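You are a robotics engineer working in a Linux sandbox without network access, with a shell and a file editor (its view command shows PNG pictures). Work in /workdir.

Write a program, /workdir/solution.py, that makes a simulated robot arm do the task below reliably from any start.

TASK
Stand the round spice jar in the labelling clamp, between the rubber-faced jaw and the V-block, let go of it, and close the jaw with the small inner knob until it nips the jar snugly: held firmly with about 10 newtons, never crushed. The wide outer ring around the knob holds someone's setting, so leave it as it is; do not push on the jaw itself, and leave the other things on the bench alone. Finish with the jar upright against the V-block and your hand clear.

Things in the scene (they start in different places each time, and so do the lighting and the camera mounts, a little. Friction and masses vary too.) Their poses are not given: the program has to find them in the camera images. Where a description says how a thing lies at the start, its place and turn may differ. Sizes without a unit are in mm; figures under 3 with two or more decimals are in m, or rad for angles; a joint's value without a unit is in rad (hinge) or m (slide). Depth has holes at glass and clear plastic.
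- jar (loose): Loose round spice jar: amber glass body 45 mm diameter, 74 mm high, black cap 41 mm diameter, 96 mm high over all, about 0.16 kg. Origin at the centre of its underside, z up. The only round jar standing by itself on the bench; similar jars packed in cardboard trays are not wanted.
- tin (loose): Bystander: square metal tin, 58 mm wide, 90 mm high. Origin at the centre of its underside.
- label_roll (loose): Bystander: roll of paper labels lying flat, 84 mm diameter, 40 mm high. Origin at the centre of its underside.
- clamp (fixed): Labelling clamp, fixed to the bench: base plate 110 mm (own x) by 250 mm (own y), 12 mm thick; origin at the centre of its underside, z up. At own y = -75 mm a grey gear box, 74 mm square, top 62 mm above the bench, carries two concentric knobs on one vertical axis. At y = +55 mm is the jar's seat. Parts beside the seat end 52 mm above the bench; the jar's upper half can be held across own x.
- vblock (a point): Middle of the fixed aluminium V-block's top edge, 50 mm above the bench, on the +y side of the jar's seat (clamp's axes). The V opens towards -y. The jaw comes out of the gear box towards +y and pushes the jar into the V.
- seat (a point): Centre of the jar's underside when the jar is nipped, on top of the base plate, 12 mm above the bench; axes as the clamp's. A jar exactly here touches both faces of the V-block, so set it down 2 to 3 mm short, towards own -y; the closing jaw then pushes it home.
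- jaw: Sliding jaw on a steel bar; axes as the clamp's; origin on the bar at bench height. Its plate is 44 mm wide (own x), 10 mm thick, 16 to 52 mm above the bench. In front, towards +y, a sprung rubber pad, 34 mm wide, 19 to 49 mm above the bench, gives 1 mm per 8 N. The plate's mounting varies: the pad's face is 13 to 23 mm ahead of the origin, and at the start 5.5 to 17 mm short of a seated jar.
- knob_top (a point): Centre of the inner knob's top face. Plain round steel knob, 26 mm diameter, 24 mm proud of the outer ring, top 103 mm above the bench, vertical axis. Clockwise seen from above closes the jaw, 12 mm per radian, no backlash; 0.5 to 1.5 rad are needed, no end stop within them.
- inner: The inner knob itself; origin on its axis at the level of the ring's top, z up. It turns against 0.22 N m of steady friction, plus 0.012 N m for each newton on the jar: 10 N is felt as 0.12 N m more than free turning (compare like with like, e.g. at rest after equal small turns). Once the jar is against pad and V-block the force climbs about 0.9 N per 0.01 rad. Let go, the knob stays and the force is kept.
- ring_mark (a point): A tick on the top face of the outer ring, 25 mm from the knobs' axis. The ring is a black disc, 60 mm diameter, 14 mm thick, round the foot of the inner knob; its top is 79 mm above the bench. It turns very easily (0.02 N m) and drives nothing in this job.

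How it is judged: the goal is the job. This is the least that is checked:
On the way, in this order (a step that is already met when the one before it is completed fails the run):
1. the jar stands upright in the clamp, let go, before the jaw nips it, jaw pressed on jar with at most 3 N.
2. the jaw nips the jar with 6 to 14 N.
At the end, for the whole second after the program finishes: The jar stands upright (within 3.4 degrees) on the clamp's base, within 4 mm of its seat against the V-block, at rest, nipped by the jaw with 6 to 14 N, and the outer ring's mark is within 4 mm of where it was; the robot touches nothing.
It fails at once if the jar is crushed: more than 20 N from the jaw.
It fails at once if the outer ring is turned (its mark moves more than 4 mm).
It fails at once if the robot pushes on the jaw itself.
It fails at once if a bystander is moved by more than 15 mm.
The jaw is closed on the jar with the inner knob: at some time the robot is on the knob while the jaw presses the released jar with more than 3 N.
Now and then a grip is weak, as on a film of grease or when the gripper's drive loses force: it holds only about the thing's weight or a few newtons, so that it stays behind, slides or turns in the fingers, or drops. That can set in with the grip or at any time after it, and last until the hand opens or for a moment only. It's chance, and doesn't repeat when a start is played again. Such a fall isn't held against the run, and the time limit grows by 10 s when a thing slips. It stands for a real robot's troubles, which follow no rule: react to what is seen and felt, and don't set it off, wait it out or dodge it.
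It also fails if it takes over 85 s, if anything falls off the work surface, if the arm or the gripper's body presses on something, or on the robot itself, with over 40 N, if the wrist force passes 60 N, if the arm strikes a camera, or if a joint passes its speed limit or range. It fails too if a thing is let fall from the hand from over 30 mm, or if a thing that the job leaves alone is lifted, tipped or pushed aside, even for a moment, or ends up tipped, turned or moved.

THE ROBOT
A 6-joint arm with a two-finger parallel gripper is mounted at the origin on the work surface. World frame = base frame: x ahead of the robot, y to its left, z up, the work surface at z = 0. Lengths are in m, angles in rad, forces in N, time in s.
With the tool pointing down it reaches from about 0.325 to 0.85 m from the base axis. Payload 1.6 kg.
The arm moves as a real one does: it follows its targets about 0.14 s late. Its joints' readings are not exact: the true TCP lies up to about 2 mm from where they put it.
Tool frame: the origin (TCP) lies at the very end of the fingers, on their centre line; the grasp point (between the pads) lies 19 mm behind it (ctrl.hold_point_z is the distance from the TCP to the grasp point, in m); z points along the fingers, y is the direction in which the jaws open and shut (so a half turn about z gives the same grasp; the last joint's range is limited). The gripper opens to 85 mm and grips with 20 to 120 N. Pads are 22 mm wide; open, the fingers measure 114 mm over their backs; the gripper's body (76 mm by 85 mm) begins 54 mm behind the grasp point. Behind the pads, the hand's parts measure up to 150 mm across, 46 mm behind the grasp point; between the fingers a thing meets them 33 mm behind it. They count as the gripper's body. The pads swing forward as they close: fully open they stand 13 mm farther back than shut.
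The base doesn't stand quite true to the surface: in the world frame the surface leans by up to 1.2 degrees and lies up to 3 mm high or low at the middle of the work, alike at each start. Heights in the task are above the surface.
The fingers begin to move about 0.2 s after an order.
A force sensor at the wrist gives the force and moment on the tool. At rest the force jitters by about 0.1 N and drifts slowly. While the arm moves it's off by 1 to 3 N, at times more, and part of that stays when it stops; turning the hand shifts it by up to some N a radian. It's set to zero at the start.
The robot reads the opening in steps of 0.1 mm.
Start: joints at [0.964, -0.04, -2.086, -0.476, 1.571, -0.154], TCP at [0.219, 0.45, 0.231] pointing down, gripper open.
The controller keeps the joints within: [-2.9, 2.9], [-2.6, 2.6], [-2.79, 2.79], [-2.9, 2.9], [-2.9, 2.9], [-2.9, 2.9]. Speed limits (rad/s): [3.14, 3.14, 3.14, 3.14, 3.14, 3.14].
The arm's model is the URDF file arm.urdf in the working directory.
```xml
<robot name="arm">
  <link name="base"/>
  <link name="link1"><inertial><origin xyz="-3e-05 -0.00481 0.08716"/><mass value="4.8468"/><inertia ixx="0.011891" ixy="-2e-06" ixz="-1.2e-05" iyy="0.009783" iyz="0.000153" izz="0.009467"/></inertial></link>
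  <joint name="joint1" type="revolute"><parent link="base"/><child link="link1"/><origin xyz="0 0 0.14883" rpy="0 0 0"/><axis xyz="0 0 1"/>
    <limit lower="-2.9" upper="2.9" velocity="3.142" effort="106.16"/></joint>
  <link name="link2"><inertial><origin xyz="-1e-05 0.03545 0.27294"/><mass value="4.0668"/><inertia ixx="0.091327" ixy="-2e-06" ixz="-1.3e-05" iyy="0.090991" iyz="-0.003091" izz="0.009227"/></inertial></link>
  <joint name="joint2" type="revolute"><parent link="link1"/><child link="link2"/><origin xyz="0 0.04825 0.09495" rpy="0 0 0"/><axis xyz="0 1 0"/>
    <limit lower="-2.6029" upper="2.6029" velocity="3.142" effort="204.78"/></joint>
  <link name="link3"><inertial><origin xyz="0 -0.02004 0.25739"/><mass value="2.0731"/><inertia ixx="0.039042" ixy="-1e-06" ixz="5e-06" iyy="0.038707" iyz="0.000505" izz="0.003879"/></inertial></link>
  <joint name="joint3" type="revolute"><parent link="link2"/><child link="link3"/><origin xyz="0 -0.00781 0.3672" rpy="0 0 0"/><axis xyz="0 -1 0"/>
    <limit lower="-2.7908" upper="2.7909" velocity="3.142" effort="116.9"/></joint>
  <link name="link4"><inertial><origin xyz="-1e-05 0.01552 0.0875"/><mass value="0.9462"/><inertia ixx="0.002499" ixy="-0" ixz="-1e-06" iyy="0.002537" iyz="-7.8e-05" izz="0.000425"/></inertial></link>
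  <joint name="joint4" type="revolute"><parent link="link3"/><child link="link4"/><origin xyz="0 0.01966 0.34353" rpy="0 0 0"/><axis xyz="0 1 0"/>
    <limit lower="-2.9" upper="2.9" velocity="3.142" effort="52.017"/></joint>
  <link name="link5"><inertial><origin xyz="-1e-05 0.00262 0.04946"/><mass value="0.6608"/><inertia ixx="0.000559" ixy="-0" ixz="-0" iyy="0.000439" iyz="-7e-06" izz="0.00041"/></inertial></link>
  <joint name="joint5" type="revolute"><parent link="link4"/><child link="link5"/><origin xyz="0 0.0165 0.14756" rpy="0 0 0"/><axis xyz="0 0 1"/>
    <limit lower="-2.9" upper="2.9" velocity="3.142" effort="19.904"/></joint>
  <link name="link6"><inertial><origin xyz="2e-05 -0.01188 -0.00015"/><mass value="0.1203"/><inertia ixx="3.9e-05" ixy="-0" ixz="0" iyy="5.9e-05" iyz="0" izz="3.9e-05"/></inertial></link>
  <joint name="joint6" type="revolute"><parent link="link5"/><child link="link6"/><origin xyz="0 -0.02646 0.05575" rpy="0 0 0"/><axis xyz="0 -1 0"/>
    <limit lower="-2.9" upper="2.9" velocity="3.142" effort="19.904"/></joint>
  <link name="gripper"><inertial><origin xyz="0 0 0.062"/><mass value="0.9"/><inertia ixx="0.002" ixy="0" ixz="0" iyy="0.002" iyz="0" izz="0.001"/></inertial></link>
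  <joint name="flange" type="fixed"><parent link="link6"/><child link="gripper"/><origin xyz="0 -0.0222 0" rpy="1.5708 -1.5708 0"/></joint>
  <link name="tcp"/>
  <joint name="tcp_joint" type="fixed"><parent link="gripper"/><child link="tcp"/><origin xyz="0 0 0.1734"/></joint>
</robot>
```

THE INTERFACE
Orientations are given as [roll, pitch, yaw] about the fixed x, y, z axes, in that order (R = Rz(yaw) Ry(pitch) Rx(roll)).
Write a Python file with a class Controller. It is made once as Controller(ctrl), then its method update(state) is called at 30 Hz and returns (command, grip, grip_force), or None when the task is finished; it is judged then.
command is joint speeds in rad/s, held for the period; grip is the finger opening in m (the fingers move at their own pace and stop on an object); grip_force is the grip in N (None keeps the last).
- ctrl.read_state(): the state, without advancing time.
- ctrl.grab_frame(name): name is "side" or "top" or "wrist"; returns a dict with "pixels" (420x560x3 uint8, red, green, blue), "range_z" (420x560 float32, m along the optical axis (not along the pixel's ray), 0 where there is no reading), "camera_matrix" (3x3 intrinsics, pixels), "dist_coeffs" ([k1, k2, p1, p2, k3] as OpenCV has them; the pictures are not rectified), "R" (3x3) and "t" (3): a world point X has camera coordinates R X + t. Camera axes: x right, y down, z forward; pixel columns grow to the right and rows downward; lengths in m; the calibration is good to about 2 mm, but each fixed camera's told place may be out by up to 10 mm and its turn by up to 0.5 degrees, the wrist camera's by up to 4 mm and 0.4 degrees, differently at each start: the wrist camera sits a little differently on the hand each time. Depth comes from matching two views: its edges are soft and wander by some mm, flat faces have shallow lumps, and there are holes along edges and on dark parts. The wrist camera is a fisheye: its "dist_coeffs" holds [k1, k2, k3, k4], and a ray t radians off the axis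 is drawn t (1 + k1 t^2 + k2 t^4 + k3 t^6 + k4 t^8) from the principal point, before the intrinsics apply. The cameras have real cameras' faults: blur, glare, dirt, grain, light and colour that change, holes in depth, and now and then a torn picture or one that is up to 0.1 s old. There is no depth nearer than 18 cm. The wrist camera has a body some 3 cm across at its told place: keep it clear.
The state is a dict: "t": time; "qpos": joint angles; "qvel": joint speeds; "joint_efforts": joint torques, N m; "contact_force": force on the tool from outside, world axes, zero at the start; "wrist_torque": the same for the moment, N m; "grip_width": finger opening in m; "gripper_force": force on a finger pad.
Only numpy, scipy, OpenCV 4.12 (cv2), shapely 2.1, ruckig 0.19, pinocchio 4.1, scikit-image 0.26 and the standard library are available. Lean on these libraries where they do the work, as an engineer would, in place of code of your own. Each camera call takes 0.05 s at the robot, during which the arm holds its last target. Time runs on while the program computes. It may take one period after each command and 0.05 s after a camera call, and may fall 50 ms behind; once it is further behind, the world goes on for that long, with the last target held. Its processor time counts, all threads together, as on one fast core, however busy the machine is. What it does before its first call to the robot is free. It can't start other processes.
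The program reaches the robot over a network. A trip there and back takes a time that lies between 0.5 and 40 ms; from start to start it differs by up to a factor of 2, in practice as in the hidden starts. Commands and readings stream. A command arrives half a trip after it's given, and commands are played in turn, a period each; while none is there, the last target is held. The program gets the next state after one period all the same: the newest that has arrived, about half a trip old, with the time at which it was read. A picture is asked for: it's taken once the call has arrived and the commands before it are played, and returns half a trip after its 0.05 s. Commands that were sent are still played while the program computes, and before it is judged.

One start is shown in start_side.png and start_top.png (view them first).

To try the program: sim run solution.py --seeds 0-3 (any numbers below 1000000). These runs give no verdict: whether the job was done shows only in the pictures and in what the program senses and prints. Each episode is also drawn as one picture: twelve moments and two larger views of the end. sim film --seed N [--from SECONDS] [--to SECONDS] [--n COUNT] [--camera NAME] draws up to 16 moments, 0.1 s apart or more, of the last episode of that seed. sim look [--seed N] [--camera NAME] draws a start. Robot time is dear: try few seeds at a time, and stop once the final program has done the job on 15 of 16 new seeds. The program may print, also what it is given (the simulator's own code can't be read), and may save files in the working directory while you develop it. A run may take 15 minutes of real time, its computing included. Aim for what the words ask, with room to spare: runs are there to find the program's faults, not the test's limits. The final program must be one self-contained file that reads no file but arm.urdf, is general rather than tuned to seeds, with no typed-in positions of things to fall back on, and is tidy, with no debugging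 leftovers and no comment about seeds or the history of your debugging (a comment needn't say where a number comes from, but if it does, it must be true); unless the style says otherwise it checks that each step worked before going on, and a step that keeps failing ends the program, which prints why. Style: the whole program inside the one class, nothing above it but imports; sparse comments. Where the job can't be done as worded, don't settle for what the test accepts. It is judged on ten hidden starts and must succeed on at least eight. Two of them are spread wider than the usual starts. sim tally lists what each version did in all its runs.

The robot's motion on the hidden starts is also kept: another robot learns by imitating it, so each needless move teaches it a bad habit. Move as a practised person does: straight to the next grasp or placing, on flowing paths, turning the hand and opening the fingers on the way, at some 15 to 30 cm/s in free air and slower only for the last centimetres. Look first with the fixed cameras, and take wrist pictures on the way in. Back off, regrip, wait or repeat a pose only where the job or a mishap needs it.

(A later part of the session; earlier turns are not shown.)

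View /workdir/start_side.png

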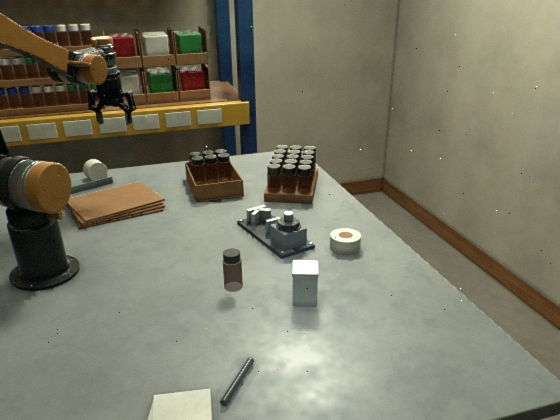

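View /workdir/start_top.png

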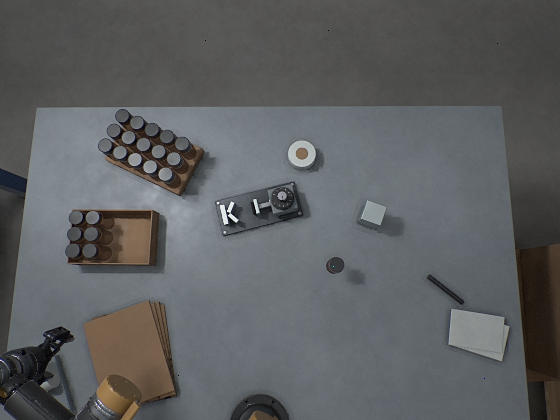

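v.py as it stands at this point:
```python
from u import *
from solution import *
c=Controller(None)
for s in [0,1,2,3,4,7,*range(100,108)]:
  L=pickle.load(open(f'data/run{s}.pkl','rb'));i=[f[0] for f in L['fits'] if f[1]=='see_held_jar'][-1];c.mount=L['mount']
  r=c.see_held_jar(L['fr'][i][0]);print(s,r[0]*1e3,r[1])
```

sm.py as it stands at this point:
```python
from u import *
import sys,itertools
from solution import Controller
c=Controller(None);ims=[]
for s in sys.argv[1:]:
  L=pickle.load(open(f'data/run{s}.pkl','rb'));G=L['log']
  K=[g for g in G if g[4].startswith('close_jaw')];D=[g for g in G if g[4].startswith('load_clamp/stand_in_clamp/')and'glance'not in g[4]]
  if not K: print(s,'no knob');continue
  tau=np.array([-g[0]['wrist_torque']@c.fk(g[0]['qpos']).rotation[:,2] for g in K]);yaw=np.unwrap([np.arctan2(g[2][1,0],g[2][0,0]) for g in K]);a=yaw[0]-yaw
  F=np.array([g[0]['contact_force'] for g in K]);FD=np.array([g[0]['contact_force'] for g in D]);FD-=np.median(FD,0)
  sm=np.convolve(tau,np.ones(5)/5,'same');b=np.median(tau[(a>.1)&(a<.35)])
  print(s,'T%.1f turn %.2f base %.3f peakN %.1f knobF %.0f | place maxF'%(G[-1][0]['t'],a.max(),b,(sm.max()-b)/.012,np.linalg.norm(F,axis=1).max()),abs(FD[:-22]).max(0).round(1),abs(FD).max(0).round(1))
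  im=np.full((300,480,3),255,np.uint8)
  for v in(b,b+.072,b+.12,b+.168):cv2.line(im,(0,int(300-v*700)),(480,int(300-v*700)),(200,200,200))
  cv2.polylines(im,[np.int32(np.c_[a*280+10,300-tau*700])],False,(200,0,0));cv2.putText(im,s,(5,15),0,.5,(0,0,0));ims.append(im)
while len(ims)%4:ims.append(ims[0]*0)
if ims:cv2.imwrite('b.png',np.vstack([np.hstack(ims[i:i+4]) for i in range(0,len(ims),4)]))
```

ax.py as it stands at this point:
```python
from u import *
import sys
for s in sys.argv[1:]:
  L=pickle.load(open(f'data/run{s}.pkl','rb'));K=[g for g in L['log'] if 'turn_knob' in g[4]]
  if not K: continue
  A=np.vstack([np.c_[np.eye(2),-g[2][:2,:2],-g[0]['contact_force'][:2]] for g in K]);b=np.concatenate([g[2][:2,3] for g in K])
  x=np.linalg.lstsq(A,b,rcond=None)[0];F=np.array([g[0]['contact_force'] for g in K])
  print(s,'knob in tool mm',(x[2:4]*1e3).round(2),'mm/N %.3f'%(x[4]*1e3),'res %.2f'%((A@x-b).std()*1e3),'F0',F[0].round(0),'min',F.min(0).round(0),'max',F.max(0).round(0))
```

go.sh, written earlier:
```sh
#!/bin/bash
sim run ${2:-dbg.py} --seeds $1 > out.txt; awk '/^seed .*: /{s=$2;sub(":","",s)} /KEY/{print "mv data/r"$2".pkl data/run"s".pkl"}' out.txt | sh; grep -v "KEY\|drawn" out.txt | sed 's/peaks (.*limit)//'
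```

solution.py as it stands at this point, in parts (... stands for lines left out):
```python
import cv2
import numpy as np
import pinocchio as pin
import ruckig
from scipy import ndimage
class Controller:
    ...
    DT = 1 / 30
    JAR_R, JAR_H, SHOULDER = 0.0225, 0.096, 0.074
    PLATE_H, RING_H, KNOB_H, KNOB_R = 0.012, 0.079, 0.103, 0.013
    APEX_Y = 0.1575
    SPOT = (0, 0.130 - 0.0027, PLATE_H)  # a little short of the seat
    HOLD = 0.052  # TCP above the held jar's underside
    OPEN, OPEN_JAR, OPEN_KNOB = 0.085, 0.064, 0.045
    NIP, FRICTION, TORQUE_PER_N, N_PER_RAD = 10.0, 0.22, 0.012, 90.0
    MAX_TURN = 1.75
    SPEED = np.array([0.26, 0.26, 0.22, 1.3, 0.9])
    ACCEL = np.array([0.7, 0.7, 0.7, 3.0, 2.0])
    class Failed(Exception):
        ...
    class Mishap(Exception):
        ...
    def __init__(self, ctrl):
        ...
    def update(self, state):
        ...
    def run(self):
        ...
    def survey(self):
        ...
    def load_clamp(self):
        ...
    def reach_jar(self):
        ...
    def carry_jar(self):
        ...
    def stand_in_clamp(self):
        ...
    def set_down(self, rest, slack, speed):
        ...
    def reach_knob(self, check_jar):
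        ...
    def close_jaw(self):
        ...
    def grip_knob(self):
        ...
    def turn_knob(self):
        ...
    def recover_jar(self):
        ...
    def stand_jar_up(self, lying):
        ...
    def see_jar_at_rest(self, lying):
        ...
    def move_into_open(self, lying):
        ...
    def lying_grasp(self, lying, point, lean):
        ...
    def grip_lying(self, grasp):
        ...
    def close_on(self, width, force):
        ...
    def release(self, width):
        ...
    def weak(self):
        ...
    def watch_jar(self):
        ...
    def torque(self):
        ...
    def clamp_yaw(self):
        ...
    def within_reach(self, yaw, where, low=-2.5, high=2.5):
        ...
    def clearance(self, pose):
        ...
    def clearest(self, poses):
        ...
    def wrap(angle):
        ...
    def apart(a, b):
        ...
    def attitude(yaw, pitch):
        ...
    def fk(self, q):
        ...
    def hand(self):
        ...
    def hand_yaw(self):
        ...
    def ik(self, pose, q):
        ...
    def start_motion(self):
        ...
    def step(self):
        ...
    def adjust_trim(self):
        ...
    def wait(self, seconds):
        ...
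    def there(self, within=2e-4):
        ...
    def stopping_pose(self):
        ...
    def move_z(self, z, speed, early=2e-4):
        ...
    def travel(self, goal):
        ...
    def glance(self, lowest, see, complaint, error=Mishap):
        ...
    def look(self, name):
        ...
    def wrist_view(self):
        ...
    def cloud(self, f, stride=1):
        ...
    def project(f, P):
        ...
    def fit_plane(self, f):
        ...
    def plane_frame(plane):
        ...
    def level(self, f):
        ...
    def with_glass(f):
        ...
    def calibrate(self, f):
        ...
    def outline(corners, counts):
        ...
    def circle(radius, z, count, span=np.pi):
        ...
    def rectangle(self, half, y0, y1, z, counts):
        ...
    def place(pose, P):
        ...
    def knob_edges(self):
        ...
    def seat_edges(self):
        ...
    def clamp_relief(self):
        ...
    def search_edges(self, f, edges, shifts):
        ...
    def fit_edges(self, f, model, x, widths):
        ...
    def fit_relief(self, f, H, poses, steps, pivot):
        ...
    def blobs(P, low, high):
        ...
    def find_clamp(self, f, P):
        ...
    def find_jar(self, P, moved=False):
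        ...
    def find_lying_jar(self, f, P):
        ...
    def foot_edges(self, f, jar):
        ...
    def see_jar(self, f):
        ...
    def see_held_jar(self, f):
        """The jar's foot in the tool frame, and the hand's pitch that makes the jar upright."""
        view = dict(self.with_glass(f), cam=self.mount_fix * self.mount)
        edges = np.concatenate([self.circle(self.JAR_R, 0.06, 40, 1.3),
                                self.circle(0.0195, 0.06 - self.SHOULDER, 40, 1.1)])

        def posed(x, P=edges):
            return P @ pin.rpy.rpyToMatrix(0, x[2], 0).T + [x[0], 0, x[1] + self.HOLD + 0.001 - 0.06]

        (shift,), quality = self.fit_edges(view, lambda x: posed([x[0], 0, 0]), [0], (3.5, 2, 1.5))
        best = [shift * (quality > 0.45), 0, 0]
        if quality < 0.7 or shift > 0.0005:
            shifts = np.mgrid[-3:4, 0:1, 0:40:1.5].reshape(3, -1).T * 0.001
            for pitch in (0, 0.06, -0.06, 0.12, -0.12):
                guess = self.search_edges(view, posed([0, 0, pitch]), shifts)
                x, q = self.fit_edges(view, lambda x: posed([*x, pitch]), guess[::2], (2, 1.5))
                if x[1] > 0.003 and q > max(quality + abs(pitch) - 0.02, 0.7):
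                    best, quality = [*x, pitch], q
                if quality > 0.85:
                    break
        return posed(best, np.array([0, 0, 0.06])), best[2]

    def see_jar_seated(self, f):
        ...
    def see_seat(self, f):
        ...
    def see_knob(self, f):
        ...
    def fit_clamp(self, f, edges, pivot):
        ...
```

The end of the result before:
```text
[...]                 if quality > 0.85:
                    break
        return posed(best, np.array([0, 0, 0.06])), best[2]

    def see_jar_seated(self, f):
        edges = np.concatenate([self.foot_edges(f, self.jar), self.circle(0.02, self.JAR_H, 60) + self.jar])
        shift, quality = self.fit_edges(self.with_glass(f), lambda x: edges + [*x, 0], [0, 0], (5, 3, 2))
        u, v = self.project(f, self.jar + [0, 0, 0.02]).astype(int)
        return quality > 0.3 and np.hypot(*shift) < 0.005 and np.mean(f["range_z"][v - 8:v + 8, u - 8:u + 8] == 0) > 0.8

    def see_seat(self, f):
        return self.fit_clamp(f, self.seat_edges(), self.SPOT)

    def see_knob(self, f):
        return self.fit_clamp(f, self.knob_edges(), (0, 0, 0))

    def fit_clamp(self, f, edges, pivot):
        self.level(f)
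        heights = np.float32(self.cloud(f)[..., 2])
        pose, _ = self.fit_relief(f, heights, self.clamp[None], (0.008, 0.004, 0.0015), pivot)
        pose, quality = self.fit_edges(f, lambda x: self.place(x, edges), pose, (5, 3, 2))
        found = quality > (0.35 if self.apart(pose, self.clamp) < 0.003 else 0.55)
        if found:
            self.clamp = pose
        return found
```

```bash
cd /workdir; python3 - <<'E'
s=open('solution.py').read()
a="        return posed(best, np.array([0, 0, 0.06])), best[2]\n"
s=s.replace(a,'''        (shift,), quality = self.fit_edges(view, lambda x: posed([x[0], *best[1:]], foot), best[:1], (3, 1.5))
        if quality > 0.7:
            best[0] = shift
'''+a)
a=s[s.index("        edges = np.concatenate([self.circle(self.JAR_R, 0.06"):s.index("\n        def posed")]
s=s.replace(a,'''        foot = self.circle(self.JAR_R, 0.06, 40, 1.3)
        edges = np.concatenate([foot, self.circle(0.0195, 0.06 - self.SHOULDER, 40, 1.1)])
''')
open('solution.py','w').write(s)
E
python3 v.py | tr '\n' ';'; md5sum solution.py; ./go.sh 200-207 | grep -v calibrate; S=$(seq 200 207); python3 sm.py $S; python3 ax.py $S; python3 fin.py $S
```

View /workdir/c.png

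View /workdir/b.png

View /workdir/d.png

```text
0 [ 0.0797  0.     53.    ] 0;1 [ 0.1973  0.     53.    ] 0;2 [-0.3589  0.     53.    ] 0;3 [-0.8508  0.     53.    ] 0;4 [ 0.0442  0.     53.    ] 0;7 [ 0.3503  0.     53.    ] 0;100 [-0.0239  0.     53.    ] 0;101 [-0.3876  0.     53.    ] 0;102 [-0.389   0.     57.3065] 0;103 [ 0.4058  0.     53.    ] 0;104 [-1.8029  0.     53.    ] 0;105 [-0.4689  0.     53.    ] 0;106 [-1.1601  0.     53.    ] 0;107 [-0.7427  0.     53.    ] 0;631584d9fc8b2af3bfde96d626b45c60  solution.py
seed 200: ran (20.23 s, 0.05 s of it while the program computed)
  : {'wrist_N': 20.06, 'joint_speed': 0.21}
  printed:
    3.6 see_jar [-0.0006 -0.0019] q 1.00
    7.4 fit_clamp [ 0.6083 -0.0654 -0.2752] q 0.91
    7.4 see_held_jar [-0.0003] q 0.95
    7.4 see_held_jar [-0.0004] q 0.97
    11.8 fit_clamp [ 0.6068 -0.0657 -0.275 ] q 0.59
    11.8 see_jar_seated [-0.0015  0.0011] q 0.88
    Jar nipped with about 9.7 N after 0.86 rad
seed 201: ran (22.13 s, 0.05 s of it while the program computed)
  : {'wrist_N': 17.48, 'joint_speed': 0.28}
  printed:
    3.7 see_jar [ 0.0013 -0.0027] q 1.00
    7.9 fit_clamp [0.4874 0.0566 0.0829] q 0.96
    7.9 see_held_jar [-0.0004] q 0.94
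    7.9 see_held_jar [-0.0004] q 1.00
    12.4 fit_clamp [0.4879 0.0556 0.0835] q 0.68
    12.4 see_jar_seated [0.0004 0.0011] q 0.80
    Jar nipped with about 9.9 N after 1.17 rad
seed 202: ran (22.44 s, 0.06 s of it while the program computed)
  : {'wrist_N': 11.72, 'joint_speed': 0.27}
  printed:
    4.5 see_jar [ 0.0008 -0.0025] q 1.00
    9.4 fit_clamp [0.5098 0.0328 0.1784] q 0.96
    9.4 see_held_jar [-0.] q 0.91
    9.4 see_held_jar [0.] q 1.00
    13.9 fit_clamp [0.5096 0.0322 0.1819] q 0.61
    13.9 see_jar_seated [-0.0006  0.0004] q 0.81
    Jar nipped with about 9.7 N after 0.89 rad
seed 203: ran (20.84 s, 0.06 s of it while the program computed)
  : {'wrist_N': 11.81, 'joint_speed': 0.23}
  printed:
    3.7 see_jar [-0.0006 -0.0028] q 1.00
    7.8 fit_clamp [ 0.5676  0.0303 -0.2331] q 0.91
    7.8 see_held_jar [-0.0007] q 0.94
    7.8 see_held_jar [-0.0007] q 0.95
    12.3 fit_clamp [ 0.5667  0.0294 -0.2349] q 0.69
    12.3 see_jar_seated [-0.0003  0.0016] q 0.82
    Jar nipped with about 9.8 N after 0.89 rad
seed 204: ran (22.72 s, 0.07 s of it while the program computed)
  : {'wrist_N': 13.72, 'joint_speed': 0.24}
  printed:
    3.7 see_jar [-0.     -0.0025] q 1.00
    7.7 fit_clamp [ 0.6046  0.0115 -0.2325] q 0.90
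    7.7 see_held_jar [-0.0003] q 0.96
    7.7 see_held_jar [-0.0005] q 1.00
    12.2 fit_clamp [ 0.6031  0.0117 -0.2259] q 0.62
    12.2 see_jar_seated [-0.001  0.001] q 0.88
    Jar nipped with about 9.7 N after 1.32 rad
seed 205: ran (19.7 s, 0.08 s of it while the program computed)
  : {'wrist_N': 8.44, 'joint_speed': 0.29}
  printed:
    3.3 see_jar [-0.0005 -0.0021] q 1.00
    7.2 fit_clamp [ 0.4578 -0.0391 -0.2753] q 0.87
    7.2 see_held_jar [-0.0001] q 0.94
    7.2 see_held_jar [-0.0002] q 1.00
    11.7 fit_clamp [ 0.4578 -0.0393 -0.2608] q 0.68
    11.7 see_jar_seated [-0.0001  0.001 ] q 0.87
    Jar nipped with about 9.8 N after 0.78 rad
seed 206: ran (23.22 s)
  : {'wrist_N': 9.82, 'joint_speed': 0.25}
  printed:
    4.1 see_jar [ 0.0003 -0.002 ] q 1.00
    8.3 fit_clamp [ 0.5393 -0.0791 -0.1469] q 0.94
    8.3 see_held_jar [-0.0011] q 0.96
    8.3 see_held_jar [-0.0008] q 1.00
    12.8 fit_clamp [ 0.5378 -0.0798 -0.1485] q 0.74
    12.8 see_jar_seated [-0.0012  0.0011] q 0.72
    Jar nipped with about 9.7 N after 1.34 rad
seed 207: ran (22.12 s, 0.07 s of it while the program computed)
  : {'wrist_N': 8.46, 'joint_speed': 0.26}
  printed:
    4.1 see_jar [ 0.0005 -0.0019] q 1.00
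    8.2 fit_clamp [ 0.6524 -0.0593  0.0725] q 0.88
    8.2 see_held_jar [-0.0007] q 0.97
    8.2 see_held_jar [-0.0006] q 1.00
    12.7 fit_clamp [ 0.6521 -0.0597  0.0741] q 0.68
    12.7 see_jar_seated [-0.0003  0.0008] q 0.84
    Jar nipped with about 9.7 N after 1.11 rad
8 run
200 T18.6 turn 0.86 base 0.215 peakN 10.8 knobF 24 | place maxF [1.  0.9 0.6] [1.5 0.9 8.3]
201 T20.5 turn 1.17 base 0.224 peakN 10.1 knobF 18 | place maxF [0.6 0.6 0.9] [1.2 0.6 9.1]
202 T20.8 turn 0.90 base 0.235 peakN 9.8 knobF 13 | place maxF [0.6 0.6 0.7] [1.8 0.7 8.7]
203 T19.2 turn 0.90 base 0.227 peakN 10.1 knobF 14 | place maxF [0.7 0.7 0.8] [1.2 0.7 8.7]
204 T21.1 turn 1.32 base 0.225 peakN 10.5 knobF 12 | place maxF [0.7 0.8 0.7] [1.5 0.8 8.6]
205 T18.1 turn 0.78 base 0.236 peakN 10.1 knobF 9 | place maxF [1.  0.7 1.1] [1.5 0.7 9.1]
206 T21.6 turn 1.35 base 0.225 peakN 10.5 knobF 11 | place maxF [0.8 1.2 0.9] [1.7 1.2 9.7]
207 T20.5 turn 1.11 base 0.229 peakN 10.4 knobF 10 | place maxF [0.5 0.8 0.6] [1.2 0.8 8.3]
200 knob in tool mm [0.54 0.21] mm/N 0.014 res 0.00 F0 [ 3. -1.  6.] min [-1. -3.  3.] max [ 6. -0. 11.]
201 knob in tool mm [1.15 0.  ] mm/N 0.014 res 0.00 F0 [-10.  -0.  14.] min [-10.  -1.  -9.] max [ 7.  4. 15.]
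202 knob in tool mm [-0.03  0.01] mm/N 0.015 res 0.00 F0 [-5.  0. 11.] min [-6. -1. -6.] max [ 8.  1. 11.]
203 knob in tool mm [0.85 0.11] mm/N 0.014 res 0.00 F0 [ 4. -0.  5.] min [-2. -1. -0.] max [ 6.  1. 12.]
204 knob in tool mm [0.41 0.07] mm/N 0.015 res 0.00 F0 [0. 0. 7.] min [-3. -2. -9.] max [ 7.  1. 10.]
205 knob in tool mm [0.11 0.04] mm/N 0.014 res 0.00 F0 [-1. -0.  8.] min [-2. -2.  1.] max [7. 0. 9.]
206 knob in tool mm [0.39 0.09] mm/N 0.014 res 0.01 F0 [ 2. -0.  6.] min [-2. -2. -5.] max [ 7.  1. 10.]
207 knob in tool mm [-0.21  0.06] mm/N 0.013 res 0.01 F0 [2. 0. 5.] min [ 1. -2. -0.] max [6. 1. 6.]
200 ring mm 0.1 cap off seat [-0.3 -0.4] q 0.59 0.65
201 ring mm 0.3 cap off seat [-0.8  0.9] q 0.55 0.87
202 ring mm -0.2 cap off seat [-0.7 -1.1] q 0.49 0.87
203 ring mm 0.4 cap off seat [-0.6  0.6] q 0.58 0.85
204 ring mm 0.4 cap off seat [-0.6 -0.3] q 0.54 0.93
205 ring mm 0.3 cap off seat [0.7 0.2] q 0.66 0.92
206 ring mm 0.1 cap off seat [-1.   0.9] q 0.59 0.92
207 ring mm 0.3 cap off seat [-1.3  0.2] q 0.65 0.85
```

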